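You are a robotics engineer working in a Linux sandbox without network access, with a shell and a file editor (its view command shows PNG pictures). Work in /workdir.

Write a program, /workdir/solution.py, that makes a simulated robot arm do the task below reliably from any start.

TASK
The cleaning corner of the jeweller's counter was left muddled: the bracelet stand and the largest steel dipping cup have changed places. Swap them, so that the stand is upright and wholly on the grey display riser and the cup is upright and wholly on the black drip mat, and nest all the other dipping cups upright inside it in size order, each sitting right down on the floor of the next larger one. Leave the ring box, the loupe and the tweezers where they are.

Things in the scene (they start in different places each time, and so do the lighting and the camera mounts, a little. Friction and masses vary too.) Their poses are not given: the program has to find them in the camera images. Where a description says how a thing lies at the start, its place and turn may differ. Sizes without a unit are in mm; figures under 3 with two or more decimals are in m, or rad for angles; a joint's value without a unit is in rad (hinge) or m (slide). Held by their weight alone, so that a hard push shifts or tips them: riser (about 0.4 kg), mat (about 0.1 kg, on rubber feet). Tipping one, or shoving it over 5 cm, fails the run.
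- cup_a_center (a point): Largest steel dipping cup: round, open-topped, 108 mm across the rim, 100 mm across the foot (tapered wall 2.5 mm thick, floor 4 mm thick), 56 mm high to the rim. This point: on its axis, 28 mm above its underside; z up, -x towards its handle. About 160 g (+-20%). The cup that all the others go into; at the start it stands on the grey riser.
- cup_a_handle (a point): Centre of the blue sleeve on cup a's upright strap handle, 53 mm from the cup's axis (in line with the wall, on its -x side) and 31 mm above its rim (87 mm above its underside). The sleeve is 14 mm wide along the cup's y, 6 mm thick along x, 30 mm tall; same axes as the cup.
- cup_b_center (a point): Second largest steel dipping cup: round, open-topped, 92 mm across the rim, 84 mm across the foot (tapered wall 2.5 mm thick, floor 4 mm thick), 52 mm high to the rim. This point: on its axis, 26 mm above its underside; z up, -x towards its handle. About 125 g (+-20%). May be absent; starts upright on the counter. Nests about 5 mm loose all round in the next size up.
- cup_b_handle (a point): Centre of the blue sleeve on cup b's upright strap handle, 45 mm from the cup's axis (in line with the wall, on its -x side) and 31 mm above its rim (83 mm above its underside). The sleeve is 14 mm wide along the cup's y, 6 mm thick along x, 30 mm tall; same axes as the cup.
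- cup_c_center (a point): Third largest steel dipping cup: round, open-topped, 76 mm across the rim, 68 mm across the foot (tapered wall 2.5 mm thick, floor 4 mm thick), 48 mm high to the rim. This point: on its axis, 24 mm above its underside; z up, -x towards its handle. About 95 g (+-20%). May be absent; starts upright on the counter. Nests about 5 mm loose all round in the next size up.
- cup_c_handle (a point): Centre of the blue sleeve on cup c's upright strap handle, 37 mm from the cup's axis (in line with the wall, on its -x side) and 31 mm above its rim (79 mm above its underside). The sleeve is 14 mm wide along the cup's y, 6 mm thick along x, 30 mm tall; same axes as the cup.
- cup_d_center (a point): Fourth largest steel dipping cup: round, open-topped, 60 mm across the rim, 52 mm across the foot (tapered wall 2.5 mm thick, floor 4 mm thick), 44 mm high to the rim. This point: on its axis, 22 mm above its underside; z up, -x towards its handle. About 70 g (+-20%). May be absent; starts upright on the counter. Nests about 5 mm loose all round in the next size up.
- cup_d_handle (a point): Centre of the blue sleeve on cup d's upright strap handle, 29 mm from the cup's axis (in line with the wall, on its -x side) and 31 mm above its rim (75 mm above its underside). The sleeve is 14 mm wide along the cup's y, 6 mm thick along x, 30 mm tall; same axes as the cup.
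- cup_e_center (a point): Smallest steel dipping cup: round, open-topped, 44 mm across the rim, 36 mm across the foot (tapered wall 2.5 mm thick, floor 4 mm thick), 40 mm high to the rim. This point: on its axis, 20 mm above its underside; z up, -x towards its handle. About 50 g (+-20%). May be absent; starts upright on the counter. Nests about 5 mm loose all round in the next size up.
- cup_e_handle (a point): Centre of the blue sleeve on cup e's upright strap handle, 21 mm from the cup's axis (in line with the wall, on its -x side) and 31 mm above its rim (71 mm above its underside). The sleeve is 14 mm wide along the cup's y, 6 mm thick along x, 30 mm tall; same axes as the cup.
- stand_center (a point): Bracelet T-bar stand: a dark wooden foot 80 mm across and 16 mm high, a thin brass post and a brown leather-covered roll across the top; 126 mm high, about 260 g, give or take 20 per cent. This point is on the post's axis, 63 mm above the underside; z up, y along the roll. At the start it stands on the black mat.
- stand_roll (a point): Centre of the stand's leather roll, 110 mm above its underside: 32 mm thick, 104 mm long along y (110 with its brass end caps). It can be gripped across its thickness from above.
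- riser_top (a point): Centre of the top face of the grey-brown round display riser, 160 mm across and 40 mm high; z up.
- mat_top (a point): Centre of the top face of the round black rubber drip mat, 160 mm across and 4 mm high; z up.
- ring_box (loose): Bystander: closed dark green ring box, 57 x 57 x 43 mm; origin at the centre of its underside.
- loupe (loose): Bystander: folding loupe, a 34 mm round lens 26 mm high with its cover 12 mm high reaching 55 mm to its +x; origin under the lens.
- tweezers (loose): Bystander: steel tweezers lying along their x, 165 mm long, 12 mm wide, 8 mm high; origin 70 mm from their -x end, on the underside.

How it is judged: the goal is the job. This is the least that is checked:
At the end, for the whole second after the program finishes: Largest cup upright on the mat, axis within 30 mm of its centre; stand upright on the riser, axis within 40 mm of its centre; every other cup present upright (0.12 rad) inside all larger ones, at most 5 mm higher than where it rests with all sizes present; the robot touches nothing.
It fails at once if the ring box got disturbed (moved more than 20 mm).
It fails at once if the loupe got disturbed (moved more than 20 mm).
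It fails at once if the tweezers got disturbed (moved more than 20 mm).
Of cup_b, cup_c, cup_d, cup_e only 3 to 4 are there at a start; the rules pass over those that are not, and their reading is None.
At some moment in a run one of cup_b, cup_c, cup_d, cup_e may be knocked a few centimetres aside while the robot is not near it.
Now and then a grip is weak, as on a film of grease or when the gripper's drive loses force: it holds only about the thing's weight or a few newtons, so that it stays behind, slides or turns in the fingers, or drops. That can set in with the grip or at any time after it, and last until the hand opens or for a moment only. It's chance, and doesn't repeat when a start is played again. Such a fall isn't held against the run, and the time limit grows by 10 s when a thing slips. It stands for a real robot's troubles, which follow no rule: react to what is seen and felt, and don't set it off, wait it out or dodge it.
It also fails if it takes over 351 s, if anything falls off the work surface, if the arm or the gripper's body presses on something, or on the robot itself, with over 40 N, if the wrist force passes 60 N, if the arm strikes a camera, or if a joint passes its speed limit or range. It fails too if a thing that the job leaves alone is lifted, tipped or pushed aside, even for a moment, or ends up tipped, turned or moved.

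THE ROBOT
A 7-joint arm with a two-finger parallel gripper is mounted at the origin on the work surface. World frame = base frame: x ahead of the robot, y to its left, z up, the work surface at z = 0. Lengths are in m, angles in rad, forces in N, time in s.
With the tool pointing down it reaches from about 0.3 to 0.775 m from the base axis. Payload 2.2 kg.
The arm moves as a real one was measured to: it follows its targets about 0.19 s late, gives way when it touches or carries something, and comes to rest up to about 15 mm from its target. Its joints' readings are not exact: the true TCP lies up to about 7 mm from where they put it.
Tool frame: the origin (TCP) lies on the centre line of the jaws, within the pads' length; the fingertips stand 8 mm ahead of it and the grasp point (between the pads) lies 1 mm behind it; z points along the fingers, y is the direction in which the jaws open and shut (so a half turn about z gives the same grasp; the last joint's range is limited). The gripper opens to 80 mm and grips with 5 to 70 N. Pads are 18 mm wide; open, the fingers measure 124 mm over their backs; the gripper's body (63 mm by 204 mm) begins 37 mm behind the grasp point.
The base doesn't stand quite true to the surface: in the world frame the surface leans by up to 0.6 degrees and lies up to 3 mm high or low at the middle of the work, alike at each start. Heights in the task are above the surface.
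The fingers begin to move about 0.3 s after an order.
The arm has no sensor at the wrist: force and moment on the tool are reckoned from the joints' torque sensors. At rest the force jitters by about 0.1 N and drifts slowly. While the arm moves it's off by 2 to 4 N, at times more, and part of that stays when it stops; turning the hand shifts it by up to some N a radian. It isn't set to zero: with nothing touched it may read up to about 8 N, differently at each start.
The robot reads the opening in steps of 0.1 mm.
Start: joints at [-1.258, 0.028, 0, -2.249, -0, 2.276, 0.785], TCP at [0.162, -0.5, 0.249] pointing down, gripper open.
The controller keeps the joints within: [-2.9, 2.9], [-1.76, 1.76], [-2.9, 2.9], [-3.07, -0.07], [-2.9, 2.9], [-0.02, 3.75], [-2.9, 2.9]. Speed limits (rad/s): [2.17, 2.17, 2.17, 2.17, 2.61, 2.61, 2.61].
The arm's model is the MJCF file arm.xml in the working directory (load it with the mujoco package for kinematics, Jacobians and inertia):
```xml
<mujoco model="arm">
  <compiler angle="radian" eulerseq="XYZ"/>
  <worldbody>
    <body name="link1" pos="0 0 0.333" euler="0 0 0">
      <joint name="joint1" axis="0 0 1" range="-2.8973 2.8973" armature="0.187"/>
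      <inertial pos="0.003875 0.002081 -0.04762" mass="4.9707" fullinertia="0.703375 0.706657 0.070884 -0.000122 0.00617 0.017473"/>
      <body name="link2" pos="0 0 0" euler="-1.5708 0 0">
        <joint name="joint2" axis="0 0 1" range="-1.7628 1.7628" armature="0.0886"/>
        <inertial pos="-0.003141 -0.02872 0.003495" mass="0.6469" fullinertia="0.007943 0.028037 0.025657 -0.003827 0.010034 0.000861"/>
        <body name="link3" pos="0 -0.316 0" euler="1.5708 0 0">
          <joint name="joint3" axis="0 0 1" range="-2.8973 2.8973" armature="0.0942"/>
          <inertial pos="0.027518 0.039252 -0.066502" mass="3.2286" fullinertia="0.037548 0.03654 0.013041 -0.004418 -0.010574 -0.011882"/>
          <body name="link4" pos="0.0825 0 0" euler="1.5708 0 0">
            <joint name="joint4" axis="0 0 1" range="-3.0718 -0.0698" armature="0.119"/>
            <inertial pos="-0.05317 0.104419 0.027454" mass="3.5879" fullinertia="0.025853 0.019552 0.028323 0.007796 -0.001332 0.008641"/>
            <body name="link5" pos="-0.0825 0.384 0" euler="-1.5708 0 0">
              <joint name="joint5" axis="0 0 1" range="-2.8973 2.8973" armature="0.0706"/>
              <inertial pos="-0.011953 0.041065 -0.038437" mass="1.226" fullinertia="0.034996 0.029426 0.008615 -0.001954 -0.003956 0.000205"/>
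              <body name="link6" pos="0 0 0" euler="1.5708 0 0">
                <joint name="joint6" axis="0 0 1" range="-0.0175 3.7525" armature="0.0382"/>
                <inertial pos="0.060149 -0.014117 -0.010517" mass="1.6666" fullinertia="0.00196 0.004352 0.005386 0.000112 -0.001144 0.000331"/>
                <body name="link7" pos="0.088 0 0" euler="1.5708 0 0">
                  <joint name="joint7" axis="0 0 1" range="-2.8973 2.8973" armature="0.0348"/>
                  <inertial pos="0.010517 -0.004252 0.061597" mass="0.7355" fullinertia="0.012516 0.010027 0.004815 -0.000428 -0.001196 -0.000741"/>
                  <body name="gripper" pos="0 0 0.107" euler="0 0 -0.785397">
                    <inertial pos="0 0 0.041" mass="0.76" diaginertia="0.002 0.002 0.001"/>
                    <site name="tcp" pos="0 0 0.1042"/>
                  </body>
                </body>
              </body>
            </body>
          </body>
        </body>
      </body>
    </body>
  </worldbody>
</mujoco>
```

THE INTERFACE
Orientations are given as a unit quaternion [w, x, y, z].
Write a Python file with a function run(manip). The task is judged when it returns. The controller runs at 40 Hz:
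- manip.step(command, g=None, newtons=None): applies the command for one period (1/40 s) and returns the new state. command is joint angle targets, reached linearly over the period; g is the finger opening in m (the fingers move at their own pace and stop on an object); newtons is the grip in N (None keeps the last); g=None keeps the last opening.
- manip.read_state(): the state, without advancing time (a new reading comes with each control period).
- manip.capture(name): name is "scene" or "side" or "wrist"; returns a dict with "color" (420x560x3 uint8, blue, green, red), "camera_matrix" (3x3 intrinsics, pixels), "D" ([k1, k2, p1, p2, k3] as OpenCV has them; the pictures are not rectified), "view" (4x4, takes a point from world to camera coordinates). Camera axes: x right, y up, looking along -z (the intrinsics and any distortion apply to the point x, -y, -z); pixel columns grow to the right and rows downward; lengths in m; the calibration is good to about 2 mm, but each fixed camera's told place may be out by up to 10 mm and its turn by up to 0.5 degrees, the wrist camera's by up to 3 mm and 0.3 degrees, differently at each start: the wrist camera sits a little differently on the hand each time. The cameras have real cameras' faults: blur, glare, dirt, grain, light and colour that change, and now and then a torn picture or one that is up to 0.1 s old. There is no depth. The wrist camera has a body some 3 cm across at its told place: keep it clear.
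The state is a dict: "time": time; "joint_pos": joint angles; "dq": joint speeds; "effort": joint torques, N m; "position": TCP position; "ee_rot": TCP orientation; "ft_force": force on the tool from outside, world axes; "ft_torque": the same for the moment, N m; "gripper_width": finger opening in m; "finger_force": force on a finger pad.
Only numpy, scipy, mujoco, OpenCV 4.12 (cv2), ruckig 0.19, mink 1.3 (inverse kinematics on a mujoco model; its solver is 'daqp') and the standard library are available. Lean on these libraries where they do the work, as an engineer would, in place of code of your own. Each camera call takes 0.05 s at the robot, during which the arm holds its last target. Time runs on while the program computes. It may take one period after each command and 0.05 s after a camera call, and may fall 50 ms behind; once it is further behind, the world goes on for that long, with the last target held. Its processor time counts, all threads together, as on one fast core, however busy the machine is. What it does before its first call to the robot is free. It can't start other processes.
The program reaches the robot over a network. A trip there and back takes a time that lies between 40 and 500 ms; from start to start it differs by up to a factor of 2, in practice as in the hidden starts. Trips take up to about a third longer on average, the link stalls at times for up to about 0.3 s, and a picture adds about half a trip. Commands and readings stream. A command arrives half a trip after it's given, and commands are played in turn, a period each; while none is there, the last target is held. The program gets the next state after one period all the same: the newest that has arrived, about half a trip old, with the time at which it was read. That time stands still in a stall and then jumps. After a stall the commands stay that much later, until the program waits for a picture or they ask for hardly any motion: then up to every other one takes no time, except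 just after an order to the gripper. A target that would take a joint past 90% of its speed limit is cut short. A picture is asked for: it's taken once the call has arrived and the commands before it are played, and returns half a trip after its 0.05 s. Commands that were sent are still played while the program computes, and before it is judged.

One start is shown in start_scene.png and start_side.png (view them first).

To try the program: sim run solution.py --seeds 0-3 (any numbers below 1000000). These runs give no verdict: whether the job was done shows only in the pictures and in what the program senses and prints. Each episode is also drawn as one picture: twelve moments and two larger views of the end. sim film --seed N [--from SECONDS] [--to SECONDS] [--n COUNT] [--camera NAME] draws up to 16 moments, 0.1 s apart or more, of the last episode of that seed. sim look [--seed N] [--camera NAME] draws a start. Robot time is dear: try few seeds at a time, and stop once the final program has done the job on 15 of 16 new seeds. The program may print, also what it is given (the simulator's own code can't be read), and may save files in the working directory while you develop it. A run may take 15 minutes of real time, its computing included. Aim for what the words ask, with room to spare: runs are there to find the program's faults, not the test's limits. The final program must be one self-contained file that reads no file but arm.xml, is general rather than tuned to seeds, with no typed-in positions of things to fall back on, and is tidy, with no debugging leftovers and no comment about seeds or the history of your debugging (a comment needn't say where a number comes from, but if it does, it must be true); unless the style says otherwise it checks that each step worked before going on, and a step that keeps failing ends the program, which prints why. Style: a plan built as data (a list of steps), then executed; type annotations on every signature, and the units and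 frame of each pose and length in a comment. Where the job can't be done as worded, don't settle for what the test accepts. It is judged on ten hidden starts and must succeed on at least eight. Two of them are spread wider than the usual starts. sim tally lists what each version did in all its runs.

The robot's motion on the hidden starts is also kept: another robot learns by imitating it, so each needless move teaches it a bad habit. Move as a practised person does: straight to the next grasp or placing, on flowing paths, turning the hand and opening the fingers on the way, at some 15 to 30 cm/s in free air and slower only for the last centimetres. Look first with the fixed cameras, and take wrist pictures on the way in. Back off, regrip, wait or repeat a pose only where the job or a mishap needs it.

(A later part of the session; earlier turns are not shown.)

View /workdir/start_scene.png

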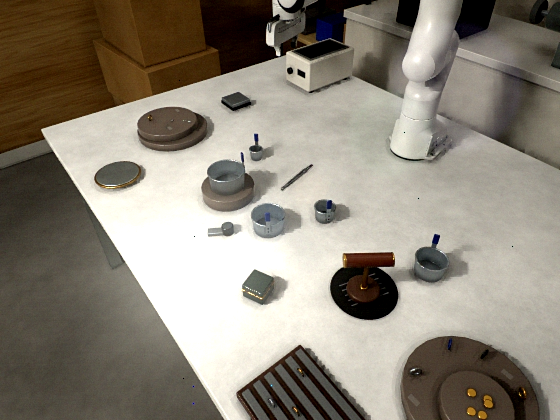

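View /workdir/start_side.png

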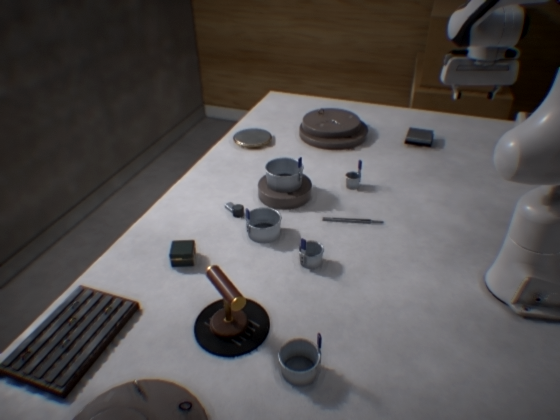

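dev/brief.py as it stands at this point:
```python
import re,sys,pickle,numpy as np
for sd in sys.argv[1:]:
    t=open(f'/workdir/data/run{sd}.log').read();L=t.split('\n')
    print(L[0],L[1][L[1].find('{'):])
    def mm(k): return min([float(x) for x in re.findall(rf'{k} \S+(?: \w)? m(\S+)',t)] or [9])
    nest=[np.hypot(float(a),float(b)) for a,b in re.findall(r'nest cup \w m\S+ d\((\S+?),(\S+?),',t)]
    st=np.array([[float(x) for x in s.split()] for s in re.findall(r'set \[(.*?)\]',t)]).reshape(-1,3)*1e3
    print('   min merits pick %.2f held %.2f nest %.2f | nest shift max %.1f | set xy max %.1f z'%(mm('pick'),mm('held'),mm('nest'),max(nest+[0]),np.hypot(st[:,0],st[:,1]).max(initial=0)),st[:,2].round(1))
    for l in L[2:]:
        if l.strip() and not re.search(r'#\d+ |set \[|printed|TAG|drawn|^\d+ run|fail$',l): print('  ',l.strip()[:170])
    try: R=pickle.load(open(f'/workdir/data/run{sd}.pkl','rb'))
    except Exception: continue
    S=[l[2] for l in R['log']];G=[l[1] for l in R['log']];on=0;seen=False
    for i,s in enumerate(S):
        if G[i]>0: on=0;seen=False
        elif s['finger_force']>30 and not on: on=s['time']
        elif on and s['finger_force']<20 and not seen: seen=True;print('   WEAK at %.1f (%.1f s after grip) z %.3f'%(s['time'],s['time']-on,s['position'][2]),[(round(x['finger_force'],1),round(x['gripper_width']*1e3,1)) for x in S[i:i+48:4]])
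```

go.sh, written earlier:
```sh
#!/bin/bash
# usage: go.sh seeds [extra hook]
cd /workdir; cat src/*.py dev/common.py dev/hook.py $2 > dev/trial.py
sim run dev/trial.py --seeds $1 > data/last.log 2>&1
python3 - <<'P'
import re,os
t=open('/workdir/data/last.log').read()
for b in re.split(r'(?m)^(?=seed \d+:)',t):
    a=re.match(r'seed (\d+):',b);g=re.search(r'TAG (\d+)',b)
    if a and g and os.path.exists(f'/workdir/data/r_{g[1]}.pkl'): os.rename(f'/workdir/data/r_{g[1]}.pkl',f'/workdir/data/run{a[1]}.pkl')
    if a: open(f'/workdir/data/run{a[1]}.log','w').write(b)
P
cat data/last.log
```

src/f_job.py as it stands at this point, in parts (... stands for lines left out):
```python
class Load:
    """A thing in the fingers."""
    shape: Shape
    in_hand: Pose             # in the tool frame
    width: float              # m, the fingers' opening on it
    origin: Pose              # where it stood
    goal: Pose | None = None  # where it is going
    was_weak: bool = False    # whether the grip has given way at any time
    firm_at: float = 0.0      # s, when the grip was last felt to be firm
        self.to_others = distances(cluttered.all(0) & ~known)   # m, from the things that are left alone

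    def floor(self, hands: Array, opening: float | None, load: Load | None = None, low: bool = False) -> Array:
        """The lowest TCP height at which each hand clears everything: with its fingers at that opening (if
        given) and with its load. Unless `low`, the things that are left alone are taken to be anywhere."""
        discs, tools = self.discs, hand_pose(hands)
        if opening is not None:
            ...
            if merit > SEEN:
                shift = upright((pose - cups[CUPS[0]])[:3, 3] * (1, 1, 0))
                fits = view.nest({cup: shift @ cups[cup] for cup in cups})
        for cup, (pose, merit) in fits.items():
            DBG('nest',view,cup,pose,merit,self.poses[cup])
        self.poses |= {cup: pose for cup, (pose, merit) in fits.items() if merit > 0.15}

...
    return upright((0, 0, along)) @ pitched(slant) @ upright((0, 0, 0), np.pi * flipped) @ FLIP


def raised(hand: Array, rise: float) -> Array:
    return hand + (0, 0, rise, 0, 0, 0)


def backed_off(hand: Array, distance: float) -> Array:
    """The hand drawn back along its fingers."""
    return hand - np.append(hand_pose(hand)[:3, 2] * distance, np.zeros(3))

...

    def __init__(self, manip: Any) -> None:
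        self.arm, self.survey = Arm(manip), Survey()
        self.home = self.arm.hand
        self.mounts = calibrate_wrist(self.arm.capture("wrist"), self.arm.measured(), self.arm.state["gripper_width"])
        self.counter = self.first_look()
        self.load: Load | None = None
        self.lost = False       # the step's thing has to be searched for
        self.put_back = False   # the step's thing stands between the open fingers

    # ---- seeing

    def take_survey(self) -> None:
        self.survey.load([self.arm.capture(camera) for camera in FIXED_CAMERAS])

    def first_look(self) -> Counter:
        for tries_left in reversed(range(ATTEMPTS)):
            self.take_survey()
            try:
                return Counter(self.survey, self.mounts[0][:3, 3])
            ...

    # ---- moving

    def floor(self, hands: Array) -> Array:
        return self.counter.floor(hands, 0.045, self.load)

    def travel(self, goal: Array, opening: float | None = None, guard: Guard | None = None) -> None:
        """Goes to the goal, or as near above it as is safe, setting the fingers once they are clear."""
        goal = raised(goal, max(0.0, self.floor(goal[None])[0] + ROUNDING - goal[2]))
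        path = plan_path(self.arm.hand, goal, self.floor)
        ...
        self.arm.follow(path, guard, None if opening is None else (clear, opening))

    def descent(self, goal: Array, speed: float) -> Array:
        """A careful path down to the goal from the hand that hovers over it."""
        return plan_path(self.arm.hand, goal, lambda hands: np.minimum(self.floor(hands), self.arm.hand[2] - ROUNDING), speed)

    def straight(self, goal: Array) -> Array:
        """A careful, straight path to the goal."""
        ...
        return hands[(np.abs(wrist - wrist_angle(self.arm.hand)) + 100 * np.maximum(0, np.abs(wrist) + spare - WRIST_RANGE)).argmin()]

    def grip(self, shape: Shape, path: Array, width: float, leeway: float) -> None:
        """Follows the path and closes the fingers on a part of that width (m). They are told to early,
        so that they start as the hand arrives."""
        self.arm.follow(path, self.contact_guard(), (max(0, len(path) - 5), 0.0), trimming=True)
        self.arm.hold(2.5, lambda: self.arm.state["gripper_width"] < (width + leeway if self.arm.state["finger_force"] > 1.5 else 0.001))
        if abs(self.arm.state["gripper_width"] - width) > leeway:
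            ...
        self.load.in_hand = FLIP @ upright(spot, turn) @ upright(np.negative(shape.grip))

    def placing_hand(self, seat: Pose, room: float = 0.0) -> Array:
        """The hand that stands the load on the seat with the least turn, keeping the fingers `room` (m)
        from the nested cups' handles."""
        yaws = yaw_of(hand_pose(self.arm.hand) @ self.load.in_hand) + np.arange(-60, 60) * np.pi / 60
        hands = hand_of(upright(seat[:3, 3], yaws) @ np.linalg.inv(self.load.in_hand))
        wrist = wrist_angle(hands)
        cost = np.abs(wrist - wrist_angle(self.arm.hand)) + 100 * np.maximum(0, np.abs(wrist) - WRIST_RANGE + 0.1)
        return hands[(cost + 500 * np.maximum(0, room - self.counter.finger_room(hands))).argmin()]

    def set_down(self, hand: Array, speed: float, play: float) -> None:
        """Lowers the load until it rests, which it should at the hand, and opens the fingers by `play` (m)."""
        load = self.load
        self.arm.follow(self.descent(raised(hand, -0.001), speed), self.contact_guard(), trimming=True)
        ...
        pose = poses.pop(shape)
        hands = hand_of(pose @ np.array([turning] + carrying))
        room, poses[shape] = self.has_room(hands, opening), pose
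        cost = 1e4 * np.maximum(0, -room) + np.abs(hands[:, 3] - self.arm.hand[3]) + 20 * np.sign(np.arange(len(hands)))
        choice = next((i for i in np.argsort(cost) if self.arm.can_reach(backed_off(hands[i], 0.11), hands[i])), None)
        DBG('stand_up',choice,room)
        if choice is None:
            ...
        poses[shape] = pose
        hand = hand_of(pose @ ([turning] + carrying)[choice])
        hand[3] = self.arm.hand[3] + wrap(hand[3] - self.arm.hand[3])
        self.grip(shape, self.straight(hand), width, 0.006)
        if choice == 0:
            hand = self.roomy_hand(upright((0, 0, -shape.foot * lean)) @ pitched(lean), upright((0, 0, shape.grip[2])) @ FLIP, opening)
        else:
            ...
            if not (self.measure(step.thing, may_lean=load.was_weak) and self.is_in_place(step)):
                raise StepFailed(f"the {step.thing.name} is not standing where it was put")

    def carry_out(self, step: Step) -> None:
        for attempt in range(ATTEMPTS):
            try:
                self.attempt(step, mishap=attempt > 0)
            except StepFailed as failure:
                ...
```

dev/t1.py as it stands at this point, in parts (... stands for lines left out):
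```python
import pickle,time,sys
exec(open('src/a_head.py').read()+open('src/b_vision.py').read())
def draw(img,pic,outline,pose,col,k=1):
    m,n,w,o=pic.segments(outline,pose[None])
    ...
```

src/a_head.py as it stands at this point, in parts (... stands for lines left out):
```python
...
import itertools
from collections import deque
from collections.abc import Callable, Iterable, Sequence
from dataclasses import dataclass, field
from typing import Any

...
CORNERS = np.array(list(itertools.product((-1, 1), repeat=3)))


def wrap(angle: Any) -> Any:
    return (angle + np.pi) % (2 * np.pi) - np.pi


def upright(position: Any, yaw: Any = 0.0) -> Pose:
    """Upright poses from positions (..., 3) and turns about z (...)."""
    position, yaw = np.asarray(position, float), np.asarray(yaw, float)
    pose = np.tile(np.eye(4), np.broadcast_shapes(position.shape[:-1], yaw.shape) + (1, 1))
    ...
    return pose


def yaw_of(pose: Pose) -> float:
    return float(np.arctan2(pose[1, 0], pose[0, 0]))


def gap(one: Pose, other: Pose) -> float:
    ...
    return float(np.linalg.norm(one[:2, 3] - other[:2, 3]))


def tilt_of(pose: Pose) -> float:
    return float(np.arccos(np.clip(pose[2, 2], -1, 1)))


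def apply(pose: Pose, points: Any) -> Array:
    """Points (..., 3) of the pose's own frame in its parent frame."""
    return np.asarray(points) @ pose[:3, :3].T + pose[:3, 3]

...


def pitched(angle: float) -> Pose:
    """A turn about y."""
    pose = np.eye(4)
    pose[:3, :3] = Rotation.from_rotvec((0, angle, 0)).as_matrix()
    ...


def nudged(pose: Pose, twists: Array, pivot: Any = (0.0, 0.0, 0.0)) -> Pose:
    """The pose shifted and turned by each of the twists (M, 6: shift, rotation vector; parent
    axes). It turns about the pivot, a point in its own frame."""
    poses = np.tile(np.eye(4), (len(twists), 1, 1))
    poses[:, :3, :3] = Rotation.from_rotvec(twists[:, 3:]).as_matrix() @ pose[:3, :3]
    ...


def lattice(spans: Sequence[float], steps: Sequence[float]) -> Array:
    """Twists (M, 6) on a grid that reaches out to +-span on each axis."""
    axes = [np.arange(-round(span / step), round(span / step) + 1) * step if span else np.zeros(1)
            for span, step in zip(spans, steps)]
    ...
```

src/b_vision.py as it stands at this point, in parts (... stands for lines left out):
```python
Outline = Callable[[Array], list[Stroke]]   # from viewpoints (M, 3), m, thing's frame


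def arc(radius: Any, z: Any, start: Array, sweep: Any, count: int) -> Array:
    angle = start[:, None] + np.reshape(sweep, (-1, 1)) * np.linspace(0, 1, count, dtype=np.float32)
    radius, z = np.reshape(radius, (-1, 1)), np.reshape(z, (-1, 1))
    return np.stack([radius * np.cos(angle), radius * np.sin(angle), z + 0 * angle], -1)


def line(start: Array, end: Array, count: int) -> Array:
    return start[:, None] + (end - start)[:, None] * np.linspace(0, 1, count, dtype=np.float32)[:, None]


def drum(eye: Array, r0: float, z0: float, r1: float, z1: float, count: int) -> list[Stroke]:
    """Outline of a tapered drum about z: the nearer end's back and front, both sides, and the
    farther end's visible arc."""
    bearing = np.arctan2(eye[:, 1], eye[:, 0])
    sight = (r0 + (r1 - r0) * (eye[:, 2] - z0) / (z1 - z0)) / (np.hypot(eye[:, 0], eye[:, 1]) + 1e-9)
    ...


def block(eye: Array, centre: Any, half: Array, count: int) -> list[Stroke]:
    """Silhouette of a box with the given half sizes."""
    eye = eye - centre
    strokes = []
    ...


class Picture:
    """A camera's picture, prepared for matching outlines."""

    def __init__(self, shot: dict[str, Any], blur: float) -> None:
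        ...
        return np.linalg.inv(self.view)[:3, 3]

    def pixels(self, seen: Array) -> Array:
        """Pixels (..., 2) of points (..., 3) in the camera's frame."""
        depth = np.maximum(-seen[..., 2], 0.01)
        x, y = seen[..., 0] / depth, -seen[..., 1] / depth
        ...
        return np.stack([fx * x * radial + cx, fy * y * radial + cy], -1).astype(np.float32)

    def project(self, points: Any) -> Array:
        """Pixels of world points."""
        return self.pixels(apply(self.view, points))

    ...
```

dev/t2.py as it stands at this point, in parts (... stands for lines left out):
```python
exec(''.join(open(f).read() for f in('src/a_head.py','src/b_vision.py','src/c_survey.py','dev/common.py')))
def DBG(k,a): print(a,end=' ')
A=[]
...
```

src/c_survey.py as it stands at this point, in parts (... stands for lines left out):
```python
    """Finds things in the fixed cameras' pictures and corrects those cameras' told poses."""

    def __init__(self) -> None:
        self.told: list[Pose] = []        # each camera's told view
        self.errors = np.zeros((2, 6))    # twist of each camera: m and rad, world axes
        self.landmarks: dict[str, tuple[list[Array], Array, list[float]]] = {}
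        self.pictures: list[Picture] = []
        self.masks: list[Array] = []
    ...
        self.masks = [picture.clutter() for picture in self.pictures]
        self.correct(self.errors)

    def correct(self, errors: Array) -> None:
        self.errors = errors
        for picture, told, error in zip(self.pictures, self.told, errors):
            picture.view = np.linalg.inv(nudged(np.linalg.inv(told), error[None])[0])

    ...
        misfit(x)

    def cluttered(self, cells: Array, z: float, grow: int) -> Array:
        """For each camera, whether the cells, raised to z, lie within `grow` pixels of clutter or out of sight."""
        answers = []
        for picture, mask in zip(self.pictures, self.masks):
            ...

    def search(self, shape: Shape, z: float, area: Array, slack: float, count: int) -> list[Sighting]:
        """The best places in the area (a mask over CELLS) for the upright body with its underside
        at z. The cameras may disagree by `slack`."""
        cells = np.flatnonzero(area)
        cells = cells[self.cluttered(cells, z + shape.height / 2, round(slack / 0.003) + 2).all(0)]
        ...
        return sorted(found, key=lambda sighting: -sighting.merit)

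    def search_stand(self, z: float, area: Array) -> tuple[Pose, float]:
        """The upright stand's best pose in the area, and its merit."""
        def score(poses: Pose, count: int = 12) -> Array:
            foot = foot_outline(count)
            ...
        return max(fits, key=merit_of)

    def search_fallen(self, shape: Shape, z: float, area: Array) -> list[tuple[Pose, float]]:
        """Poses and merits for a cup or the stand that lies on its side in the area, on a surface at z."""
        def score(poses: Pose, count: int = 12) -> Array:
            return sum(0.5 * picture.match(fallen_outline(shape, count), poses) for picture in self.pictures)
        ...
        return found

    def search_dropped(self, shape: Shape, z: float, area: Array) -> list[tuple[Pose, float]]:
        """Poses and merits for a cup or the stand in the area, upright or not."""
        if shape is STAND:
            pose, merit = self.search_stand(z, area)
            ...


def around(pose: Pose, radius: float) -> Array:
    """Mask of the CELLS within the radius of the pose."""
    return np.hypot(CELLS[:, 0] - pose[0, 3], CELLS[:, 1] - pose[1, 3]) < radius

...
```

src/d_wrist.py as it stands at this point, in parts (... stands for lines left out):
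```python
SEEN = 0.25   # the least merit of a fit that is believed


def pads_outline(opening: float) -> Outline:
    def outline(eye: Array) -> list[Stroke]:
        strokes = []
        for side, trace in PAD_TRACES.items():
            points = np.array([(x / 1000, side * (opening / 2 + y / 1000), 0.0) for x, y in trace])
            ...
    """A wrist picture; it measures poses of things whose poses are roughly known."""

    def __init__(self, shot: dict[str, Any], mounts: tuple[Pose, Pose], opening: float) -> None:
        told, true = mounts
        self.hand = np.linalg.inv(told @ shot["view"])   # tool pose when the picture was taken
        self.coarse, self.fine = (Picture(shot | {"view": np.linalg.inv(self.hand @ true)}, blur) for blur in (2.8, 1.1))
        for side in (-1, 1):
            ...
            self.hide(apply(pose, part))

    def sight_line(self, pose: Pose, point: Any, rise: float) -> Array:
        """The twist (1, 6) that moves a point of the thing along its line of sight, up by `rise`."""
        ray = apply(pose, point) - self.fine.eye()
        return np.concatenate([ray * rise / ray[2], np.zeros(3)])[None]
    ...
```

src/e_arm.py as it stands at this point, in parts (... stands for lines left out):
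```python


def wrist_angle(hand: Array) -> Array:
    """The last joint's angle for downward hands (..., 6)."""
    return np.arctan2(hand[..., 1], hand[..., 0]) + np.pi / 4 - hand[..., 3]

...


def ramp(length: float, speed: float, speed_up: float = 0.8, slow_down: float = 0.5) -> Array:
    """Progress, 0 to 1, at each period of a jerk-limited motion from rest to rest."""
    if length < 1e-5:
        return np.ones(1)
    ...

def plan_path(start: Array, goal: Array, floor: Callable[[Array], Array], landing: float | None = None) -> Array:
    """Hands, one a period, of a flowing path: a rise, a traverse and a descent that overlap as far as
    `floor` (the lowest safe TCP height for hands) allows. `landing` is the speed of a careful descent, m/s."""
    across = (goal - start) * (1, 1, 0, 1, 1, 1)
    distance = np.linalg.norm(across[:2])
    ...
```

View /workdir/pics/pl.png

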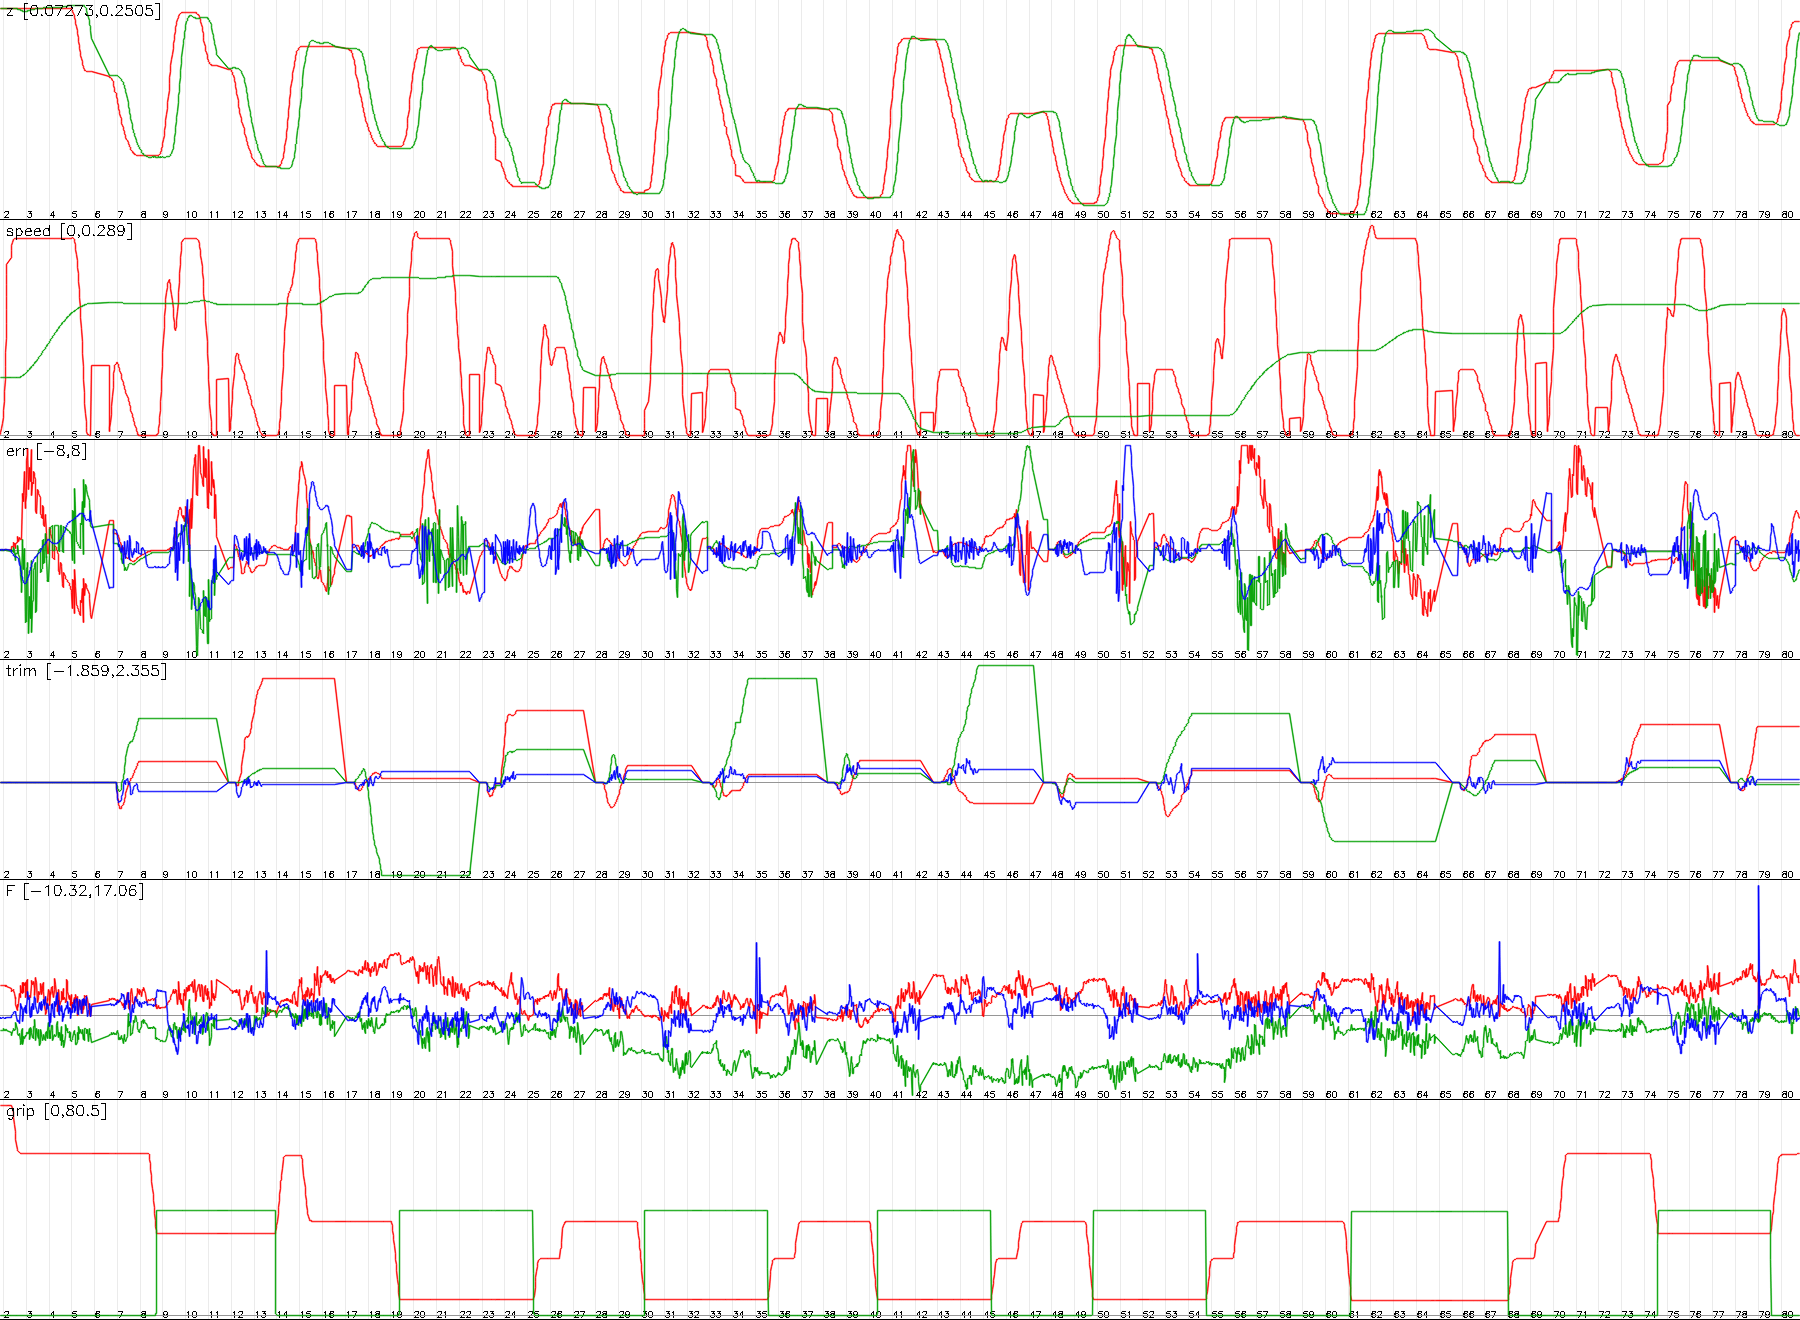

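```bash
cd /workdir; python3 - <<'P'
exec(open('dev/sub.py').read())
sub('src/f_job.py',
'''        return hands[(cost + 500 * np.maximum(0, room - self.counter.finger_room(hands))).argmin()]
''','''        cost += 40 * np.maximum(0, np.abs(np.hypot(hands[:, 0], hands[:, 1]) - np.mean(REACH)) - 0.19)
        return hands[(cost + 500 * np.maximum(0, room - self.counter.finger_room(hands))).argmin()]
''',
'''        """The hand that stands the load on the seat with the least turn, keeping the fingers `room` (m)
        from the nested cups' handles."""''','''        """The hand that stands the load on the seat with the least turn, well within reach and keeping
        the fingers `room` (m) from the nested cups' handles."""''',
'''        self.put_back = False   # the step's thing stands between the open fingers
''','''        self.put_back = False   # the step's thing stands between the open fingers
        self.misses = np.zeros(5)   # how often each of the grasps for a fallen thing has just failed
''',
'''        cost = 1e4 * np.maximum(0, -room) + np.abs(hands[:, 3] - self.arm.hand[3]) + 20 * np.sign(np.arange(len(hands)))
''','''        cost = 1e4 * np.maximum(0, -room) + np.abs(hands[:, 3] - self.arm.hand[3]) + 200 * self.misses
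        cost[1:] += 20
''',
'''        self.grip(shape, self.straight(hand), width, 0.006)
''','''        self.misses[choice] += 1
        self.grip(shape, self.straight(hand), width, 0.006)
        self.misses[:] = 0
''')
P
cat > dev/build.py <<'P'
import re,glob
s=''.join(open(f).read() for f in sorted(glob.glob('/workdir/src/*.py')))
s=s.replace("        for cup, (pose, merit) in fits.items():\n            DBG(","        DBG(")
s=re.sub(r'(?m)^ *DBG\(.*\n','',s)
assert 'DBG' not in s
open('/workdir/solution.py','w').write(s)
P
python3 dev/build.py; awk 'length>120{print FILENAME":"FNR": "length": "$0}' solution.py; python3 -m pyflakes solution.py; sed -n '/def hide(self, points: Array) -> None:/,/def clutter/p' src/b_vision.py | head -30
python3 - <<'P'
import pickle,glob,numpy as np
for f in sorted(glob.glob('/workdir/data/run*.pkl')):
    R=pickle.load(open(f,'rb'));P=np.array([l[2]['position'] for l in R['log']]);r=np.hypot(P[:,0],P[:,1])
    mat=[e[3][:2,3] for e in R['ev'] if e[2]=='mat' or e[2]=='riser']
    print(f[-10:],r.min().round(3),r.max().round(3),np.round(mat[:2],2).tolist())
P
```

```text
solution.py:511: 125:             evidence += 0.25 * picture.match(sleeve_outline(sighting.shape), poses) + 0.22 * (blue - np.percentile(blue, 30))
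solution.py:535: 124:         fits = [climb(score, pose, moves(x=0.002, y=0.002, rz=0.05), 2) for pose in peaks(poses, score(poses, 6), 0.008, 3)]
solution.py:675: 121:         self.coarse, self.fine = (Picture(shot | {"view": np.linalg.inv(self.hand @ true)}, blur) for blur in (2.8, 1.1))
solution.py:977: 126:         error = np.concatenate([wanted[:3, 3] - now[:3, 3], Rotation.from_matrix(wanted[:3, :3] @ now[:3, :3].T).as_rotvec()])
solution.py:1071: 122:             points = np.concatenate(hull_points(load.shape)) @ poses[:, :3, :3].transpose(0, 2, 1) + poses[:, None, :3, 3]
solution.py:1083: 128:             tops = np.maximum(tops, top - (0.7 * np.maximum(0, beyond - 0.04) if may_be_knocked else 2 * np.maximum(0, beyond)))
solution.py:1094: 126:         places = CELLS[(self.clearance > shape.rim + 0.025) & (CELL_RADII > 0.35) & (CELL_RADII < 0.7) & (CELLS[:, 0] > 0.15)]
solution.py:1247: 123:                 pose, merit = max((pose, merit), view.standing(shape, guess, 0.11 if shape.is_cup else 0.04), key=merit_of)
solution.py:1252: 122:                 if shape is CUPS[0] and not may_lean and gap(pose, poses[RISER]) < 0.04:   # its rim tells the height best
solution.py:1345: 126:         return plan_path(self.arm.hand, goal, lambda hands: np.minimum(self.floor(hands), self.arm.hand[2] - ROUNDING), speed)
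solution.py:1355: 134:         return hands[(np.abs(wrist - wrist_angle(self.arm.hand)) + 100 * np.maximum(0, np.abs(wrist) + spare - WRIST_RANGE)).argmin()]
solution.py:1361: 137:         self.arm.hold(2.5, lambda: self.arm.state["gripper_width"] < (width + leeway if self.arm.state["finger_force"] > 1.5 else 0.001))
solution.py:1430: 123:         load.goal = min(load.origin, *self.counter.free_spots(load.shape, [here], 0.0), key=lambda place: gap(here, place))
solution.py:1450: 123:         cost = np.arange(len(hands)) // 24 + 3 * np.abs(hands[:, 3] - self.arm.hand[3]) + 1e4 * np.maximum(0, 0.003 - room)
solution.py:1462: 122:         slant, along, lean = (0.91, 0.035, -0.14) if shape is STAND else (0.66, shape.height - 0.017, 0.0)   # rad, m, rad
solution.py:1489: 135:             hand = self.roomy_hand(upright((0, 0, -shape.foot * lean)) @ pitched(lean), upright((0, 0, shape.grip[2])) @ FLIP, opening)
solution.py:10:1: 'dataclasses.field' imported but unused
    def hide(self, points: Array) -> None:
        """Leaves what lies behind the hull of these world points out of all matching."""
        hull = cv2.convexHull(np.round(self.project(points)).astype(np.int32))
        cv2.fillConvexPoly(self.open, hull, 0.0)
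        cv2.polylines(self.open, [hull], True, 0.0, 9)

    def match(self, outline: Outline, poses: Pose, least: float = 0.7) -> Array:
        """For each pose, how well the outline lies on the picture's edges: about 0 by chance, at most 1.
        It falls off when less than the share `least` of the outline is in view."""
        if len(poses) > BATCH:
            return np.concatenate([self.match(outline, poses[i:i + BATCH], least) for i in range(0, len(poses), BATCH)])
        middle, normal, weight, outer = self.segments(outline, poses)
        edge = cv2.remap(self.edges, middle, None, cv2.INTER_LINEAR)
        across = edge[..., 0] * normal[..., 0] + edge[..., 1] * normal[..., 1]
        along = edge[..., 0] * normal[..., 1] - edge[..., 1] * normal[..., 0]
        fit = np.maximum(across, -across * (1 - 0.6 * outer)) - np.abs(along)
        shown = weight * cv2.remap(self.open, middle, None, cv2.INTER_NEAREST)
        return (fit * shown).sum(1) / np.maximum(shown.sum(1), least * weight.sum(1) + 1e-6)

    def clutter(self) -> Array:
a/run0.pkl 0.38 0.7 [[0.6, -0.19], [0.59, 0.19]]
a/run1.pkl 0.354 0.767 [[0.69, 0.21], [0.65, -0.21]]
/run10.pkl 0.445 0.746 [[0.65, -0.27], [0.62, 0.2]]
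/run11.pkl 0.381 0.524 [[0.48, -0.22]]
/run12.pkl 0.324 0.617 [[0.5, 0.37]]
/run13.pkl 0.394 0.695 [[0.64, 0.27]]
/run14.pkl 0.297 0.661 [[0.62, 0.17], [0.63, -0.16]]
/run15.pkl 0.345 0.658 [[0.54, -0.37], [0.54, 0.25]]
/run16.pkl 0.309 0.722 [[0.69, 0.23], [0.54, -0.33]]
/run17.pkl 0.336 0.649 [[0.47, -0.28], [0.58, 0.22]]
/run18.pkl 0.396 0.731 [[0.63, 0.3], [0.65, -0.3]]
/run19.pkl 0.391 0.684 [[0.61, 0.2], [0.48, -0.24]]
a/run2.pkl 0.348 0.765 [[0.67, -0.25], [0.51, 0.19]]
/run20.pkl 0.383 0.717 [[0.6, 0.25], [0.57, -0.35]]
/run21.pkl 0.35 0.771 [[0.66, -0.29], [0.59, 0.38]]
/run22.pkl 0.361 0.68 [[0.56, 0.3], [0.6, -0.31]]
a/run3.pkl 0.356 0.72 [[0.58, 0.35], [0.64, -0.23]]
a/run4.pkl 0.412 0.68 [[0.51, -0.22], [0.61, 0.28]]
a/run5.pkl 0.375 0.72 [[0.6, 0.36], [0.62, -0.3]]
a/run6.pkl 0.367 0.718 [[0.63, -0.27], [0.62, 0.36]]
a/run7.pkl 0.405 0.74 [[0.65, 0.26], [0.62, -0.21]]
a/run8.pkl 0.349 0.681 [[0.54, -0.31], [0.49, 0.29]]
a/run9.pkl 0.383 0.738 [[0.68, 0.15], [0.64, -0.22]]
```

```bash
cd /workdir; python3 - <<'P'
exec(open('dev/sub.py').read())
sub('src/a_head.py','dataclass, field','dataclass',
'def wrap(angle: Any) -> Any:\n','def wrap(angle: Any) -> Any:\n    """The angle within +-pi, rad."""\n',
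'"""Upright poses from positions (..., 3) and turns about z (...)."""','"""Upright poses from positions (..., 3), m, and turns about z (...), rad, both in the parent frame."""',
'def yaw_of(pose: Pose) -> float:\n','def yaw_of(pose: Pose) -> float:\n    """The heading of the pose\'s x about its parent\'s z, rad."""\n',
'def tilt_of(pose: Pose) -> float:\n','def tilt_of(pose: Pose) -> float:\n    """The angle between the pose\'s z and its parent\'s, rad."""\n',
'"""Points (..., 3) of the pose\'s own frame in its parent frame."""','"""Points (..., 3), m, of the pose\'s own frame in its parent frame."""',
'"""A turn about y."""','"""A turn about y, rad."""',
'''    """The pose shifted and turned by each of the twists (M, 6: shift, rotation vector; parent
    axes). It turns about the pivot, a point in its own frame."""''','''    """The pose shifted and turned by each of the twists (M, 6: shift, m; rotation vector, rad; parent
    axes). It turns about the pivot, a point in its own frame, m."""''',
'"""Twists (M, 6) on a grid that reaches out to +-span on each axis."""','"""The nodes, one a row, of a grid that reaches out to +-span on each axis."""')
sub('src/b_vision.py',
'count: int) -> Array:\n    angle = start','count: int) -> Array:\n    """Points (M, count, 3) on arcs about z: radius and z in m, start and sweep in rad."""\n    angle = start',
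'count: int) -> Array:\n    return start[:, None]','count: int) -> Array:\n    """Points (M, count, 3) between the starts and the ends, m."""\n    return start[:, None]',
'''    """Outline of a tapered drum about z: the nearer end's back and front, both sides, and the
    farther end's visible arc."""''','''    """Outline of a tapered drum about z (radius r0 at z0, r1 at z1; m, its frame): the nearer end's
    back and front, the farther end's visible arc, and both sides."""''',
'"""Silhouette of a box with the given half sizes."""','"""Silhouette of a box with the given centre and half sizes, m, thing\'s frame."""',
'"""Pixels (..., 2) of points (..., 3) in the camera\'s frame."""','"""Pixels (..., 2) of points (..., 3), m, camera\'s frame."""',
'"""Pixels of world points."""','"""Pixels of points, m, world."""',
'the hull of these world points out','the hull of these points (m, world) out',
'''"""A camera's picture, prepared for matching outlines."""''','''"""A camera's picture, blurred by so many pixels and prepared for matching outlines."""''')
sub('src/c_survey.py',
'''            evidence += 0.25 * picture.match(sleeve_outline(sighting.shape), poses) + 0.22 * (blue - np.percentile(blue, 30))
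''','''            edges = picture.match(sleeve_outline(sighting.shape), poses)
            evidence += 0.25 * edges + 0.22 * (blue - np.percentile(blue, 30))
''',
'''        fits = [climb(score, pose, moves(x=0.002, y=0.002, rz=0.05), 2) for pose in peaks(poses, score(poses, 6), 0.008, 3)]
        return max(fits, key=merit_of)
''','''        starts = peaks(poses, score(poses, 6), 0.008, 3)
        return max((climb(score, pose, moves(x=0.002, y=0.002, rz=0.05), 2) for pose in starts), key=merit_of)
''',
'raised to z, lie','raised to z (m), lie',
'''        at z. The cameras may disagree by `slack`."""''','''        at z (m, world). The cameras may disagree by `slack` (m)."""''',
'''"""The upright stand's best pose in the area, and its merit."""''','''"""The upright stand's best pose in the area on a surface at z (m, world), and its merit."""''',
'on a surface at z."""','on a surface at z (m)."""',
'in the area, upright or not."""','in the area, on a surface at z (m), upright or not."""',
'within the radius of the pose','within the radius (m) of the pose',
'''    def correct(self, errors: Array) -> None:
''','''    def correct(self, errors: Array) -> None:
        """Moves each camera from its told pose by a twist (m and rad, world axes)."""
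''',
'''        self.landmarks: dict''','''        # by name: pixels in each camera, place (m, world) and merit in each camera
        self.landmarks: dict''',
"# each camera's told view","# each camera's told view, world to camera")
sub('src/d_wrist.py',
'''        self.coarse, self.fine = (Picture(shot | {"view": np.linalg.inv(self.hand @ true)}, blur) for blur in (2.8, 1.1))
''','''        shot = shot | {"view": np.linalg.inv(self.hand @ true)}
        self.coarse, self.fine = Picture(shot, 2.8), Picture(shot, 1.1)
''',
'def pads_outline(opening: float) -> Outline:\n','def pads_outline(opening: float) -> Outline:\n    """The pads, tool frame, with the fingers at that opening (m)."""\n',
'moves a point of the thing along its line of sight, up by `rise`."""','moves a point (m, thing\'s frame) along its line of sight, up by `rise` (m)."""',
'''        told, true = mounts
''','''        told, true = mounts   # the camera's poses, tool frame
''')
sub('src/e_arm.py',
'''        error = np.concatenate([wanted[:3, 3] - now[:3, 3], Rotation.from_matrix(wanted[:3, :3] @ now[:3, :3].T).as_rotvec()])
''','''        turn = Rotation.from_matrix(wanted[:3, :3] @ now[:3, :3].T).as_rotvec()
        error = np.concatenate([wanted[:3, 3] - now[:3, 3], turn])
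''',
'of a jerk-limited motion from rest to rest."""','of a jerk-limited motion from rest to rest (m, m/s, m/s2)."""',
'for downward hands (..., 6)."""','for downward hands (..., 6), rad."""',
'(the lowest safe TCP height for hands) allows. `landing` is the speed of a careful descent, m/s."""','(the lowest safe TCP height for hands, m) allows. `landing` is the speed of a careful descent, m/s."""')
sub('src/f_job.py',
'''            points = np.concatenate(hull_points(load.shape)) @ poses[:, :3, :3].transpose(0, 2, 1) + poses[:, None, :3, 3]
''','''            hull = np.concatenate(hull_points(load.shape))
            points = hull @ poses[:, :3, :3].transpose(0, 2, 1) + poses[:, None, :3, 3]
''',
'''            tops = np.maximum(tops, top - (0.7 * np.maximum(0, beyond - 0.04) if may_be_knocked else 2 * np.maximum(0, beyond)))
''','''            slope, drift = (0.7, 0.04) if may_be_knocked else (2.0, 0.0)   # m/m, m
            tops = np.maximum(tops, top - slope * np.maximum(0, beyond - drift))
''',
'''        """The lowest TCP height at which each hand clears everything: with its fingers at that opening (if
        given)''','''        """The lowest TCP height (m) at which each hand clears everything: with its fingers at that opening (m, if
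        given)''',
'''        places = CELLS[(self.clearance > shape.rim + 0.025) & (CELL_RADII > 0.35) & (CELL_RADII < 0.7) & (CELLS[:, 0] > 0.15)]
''','''        handy = (CELL_RADII > 0.35) & (CELL_RADII < 0.7) & (CELLS[:, 0] > 0.15)
        places = CELLS[handy & (self.clearance > shape.rim + 0.025)]
''',
'''                pose, merit = max((pose, merit), view.standing(shape, guess, 0.11 if shape.is_cup else 0.04), key=merit_of)
''','''                knocked = view.standing(shape, guess, 0.11 if shape.is_cup else 0.04)
                pose, merit = max((pose, merit), knocked, key=merit_of)
''',
'''< 0.04:   # its rim tells the height best
                    poses[RISER][2, 3] = pose[2, 3] - RISER.height
''','''< 0.04:
                    poses[RISER][2, 3] = pose[2, 3] - RISER.height   # the cup's rim tells the height best
''',
'''        """A careful path down to the goal from the hand that hovers over it."""
        return plan_path(self.arm.hand, goal, lambda hands: np.minimum(self.floor(hands), self.arm.hand[2] - ROUNDING), speed)
''','''        """A careful path down to the goal, at that speed (m/s), from the hand that hovers over it."""
        start = self.arm.hand
        return plan_path(start, goal, lambda hands: np.minimum(self.floor(hands), start[2] - ROUNDING), speed)
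''',
'''        return hands[(np.abs(wrist - wrist_angle(self.arm.hand)) + 100 * np.maximum(0, np.abs(wrist) + spare - WRIST_RANGE)).argmin()]
''','''        excess = np.maximum(0, np.abs(wrist) + spare - WRIST_RANGE)
        return hands[(np.abs(wrist - wrist_angle(self.arm.hand)) + 100 * excess).argmin()]
''',
'''        """Follows the path and closes the fingers on a part of that width (m). They are told to early,
        so that they start as the hand arrives."""
''','''        """Follows the path and closes the fingers on a part of that width, give or take `leeway` (m).
        They get the order early, so that they start as the hand arrives."""
        def closed() -> bool:
            state = self.arm.state
            return state["gripper_width"] < (width + leeway if state["finger_force"] > 1.5 else 0.001)

''',
'''        self.arm.hold(2.5, lambda: self.arm.state["gripper_width"] < (width + leeway if self.arm.state["finger_force"] > 1.5 else 0.001))
''','''        self.arm.hold(2.5, closed)
''',
'''        load.goal = min(load.origin, *self.counter.free_spots(load.shape, [here], 0.0), key=lambda place: gap(here, place))
''','''        places = [load.origin, *self.counter.free_spots(load.shape, [here], 0.0)]
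        load.goal = min(places, key=lambda place: gap(here, place))
''',
'''        cost = np.arange(len(hands)) // 24 + 3 * np.abs(hands[:, 3] - self.arm.hand[3]) + 1e4 * np.maximum(0, 0.003 - room)
''','''        cost = np.arange(len(hands)) // 24 + 3 * np.abs(hands[:, 3] - self.arm.hand[3])
        cost += 1e4 * np.maximum(0, 0.003 - room)
''',
'''        slant, along, lean = (0.91, 0.035, -0.14) if shape is STAND else (0.66, shape.height - 0.017, 0.0)   # rad, m, rad
        width = 2 * (POST_RADIUS if shape is STAND else shape.rim - 0.001)
        opening = min(width + 0.03, 0.08)
''','''        # the hand's slant (rad) and place along the axis (m), and the thing's lean as it is let go (rad)
        slant, along, lean = (0.91, 0.035, -0.14) if shape is STAND else (0.66, shape.height - 0.017, 0.0)
        width = 2 * (POST_RADIUS if shape is STAND else shape.rim - 0.001)   # m
        opening = min(width + 0.03, 0.08)                                    # m
''',
'''            hand = self.roomy_hand(upright((0, 0, -shape.foot * lean)) @ pitched(lean), upright((0, 0, shape.grip[2])) @ FLIP, opening)
''','''            rest = upright((0, 0, -shape.foot * lean)) @ pitched(lean)
            hand = self.roomy_hand(rest, upright((0, 0, shape.grip[2])) @ FLIP, opening)
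''',
'def raised(hand: Array, rise: float) -> Array:\n','def raised(hand: Array, rise: float) -> Array:\n    """The hand moved up the world\'s z, m."""\n',
'drawn back along its fingers."""','drawn back along its fingers, m."""',
'setting the fingers once they are clear."""','setting the fingers (m) once they are clear."""',
'''    def floor(self, hands: Array) -> Array:
''','''    def floor(self, hands: Array) -> Array:
        """The lowest safe TCP height for each hand on the way, m."""
''',
'''    def first_look(self) -> Counter:
''','''    def first_look(self) -> Counter:
        """Finds everything with the fixed cameras, taking new pictures if those are no good."""
''',
'''    def carry_out(self, step: Step) -> None:
''','''    def carry_out(self, step: Step) -> None:
        """Tries a step until its checks pass, and gives up after ATTEMPTS tries."""
''',
'''        self.home = self.arm.hand
''','''        self.home = self.arm.hand   # where the arm is out of the fixed cameras' way
        # the wrist camera's told and true poses, tool frame
''',
'''in_hand: Pose             # in the tool frame''','''in_hand: Pose             # m, tool frame''',
'# where it stood','# where it stood, m, world','# where it is going','# where it is going, m, world',
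'''        """Lowers the load until it rests, which it should at the hand, and opens the fingers by `play` (m)."""''',
'''        """Lowers the load (m/s) until it rests, which it should at the hand, and opens the fingers by `play` (m)."""''')
P
python3 dev/build.py; awk 'length>120{print FILENAME":"FNR": "length": "$0}' solution.py; python3 -m pyflakes solution.py; python3 - <<'P'
import ast
t=ast.parse(open('/workdir/solution.py').read())
for n in ast.walk(t):
    if isinstance(n,ast.FunctionDef) and (n.returns is None or any(a.annotation is None and a.arg!='self' for a in n.args.args)): print(n.name)
P
dev/go.sh 23 dev/fault1.py >/dev/null;  python3 dev/brief.py 23 | grep -v WEAK
```

```text
seed 23: ran (111.27 s, 5.32 s of it while the program computed) {'wrist_N': 8.01, 'joint_speed': 0.43}
   min merits pick 0.37 held 0.36 nest 0.55 | nest shift max 2.3 | set xy max 2.2 z [ 2.2 -1.  -0.7 -0.  -0.7  1.   1.   1.8]
   1.8 survey [('cup e', 0.85), ('cup d', 0.79), ('cup b', 0.63), ('cup c', 0.33)]
   7.4 INJECT stand 0.0322 [ 0.5047 -0.1426  0.1179]
   stand to counter: the stand slipped out of the fingers.
   stand to counter: the stand slipped out of the fingers.
   28.3 INJECT cup a 0.0062 [0.5298 0.3975 0.1447]
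   35.9 versus 0.5581
   35.9 done? [ 0.0035 -0.002   0.0001] 0.0
   42.6 INJECT cup b 0.0067 [0.4413 0.2551 0.2383]
   cup b to cup a: the grip on the cup b went weak.
   49.6 versus 0.4344
   49.6 done? [ 0.1222  0.1071 -0.0066] 0.0239
   cup d to cup a: the grip on the cup d went weak.
   65.2 INJECT cup d 0.0067 [ 0.5129 -0.3893  0.1542]
   cup d to cup a: the cup d slipped out of the fingers.
   68.0 again 0.8095 [ 0.5235 -0.3225  0.    ] 0.0
   70.2 versus 0.4972
   70.2 done? [ 0.0107 -0.1804 -0.0146] 0.0
   83.3 INJECT cup e 0.007 [0.6151 0.0343 0.0852]
   cup e to cup a: the cup e slipped out of the fingers.
   86.2 again 0.8643 [0.5915 0.0474 0.    ] 0.0
   89.1 versus 0.5097
   89.1 done? [ 0.0801  0.2023 -0.0133] 0.0
   98.1 done? [ 0.0031 -0.0026  0.0017] 0.0
   109.0 done? [ 0.0026 -0.0024  0.0001] 0.0
   Done.
```

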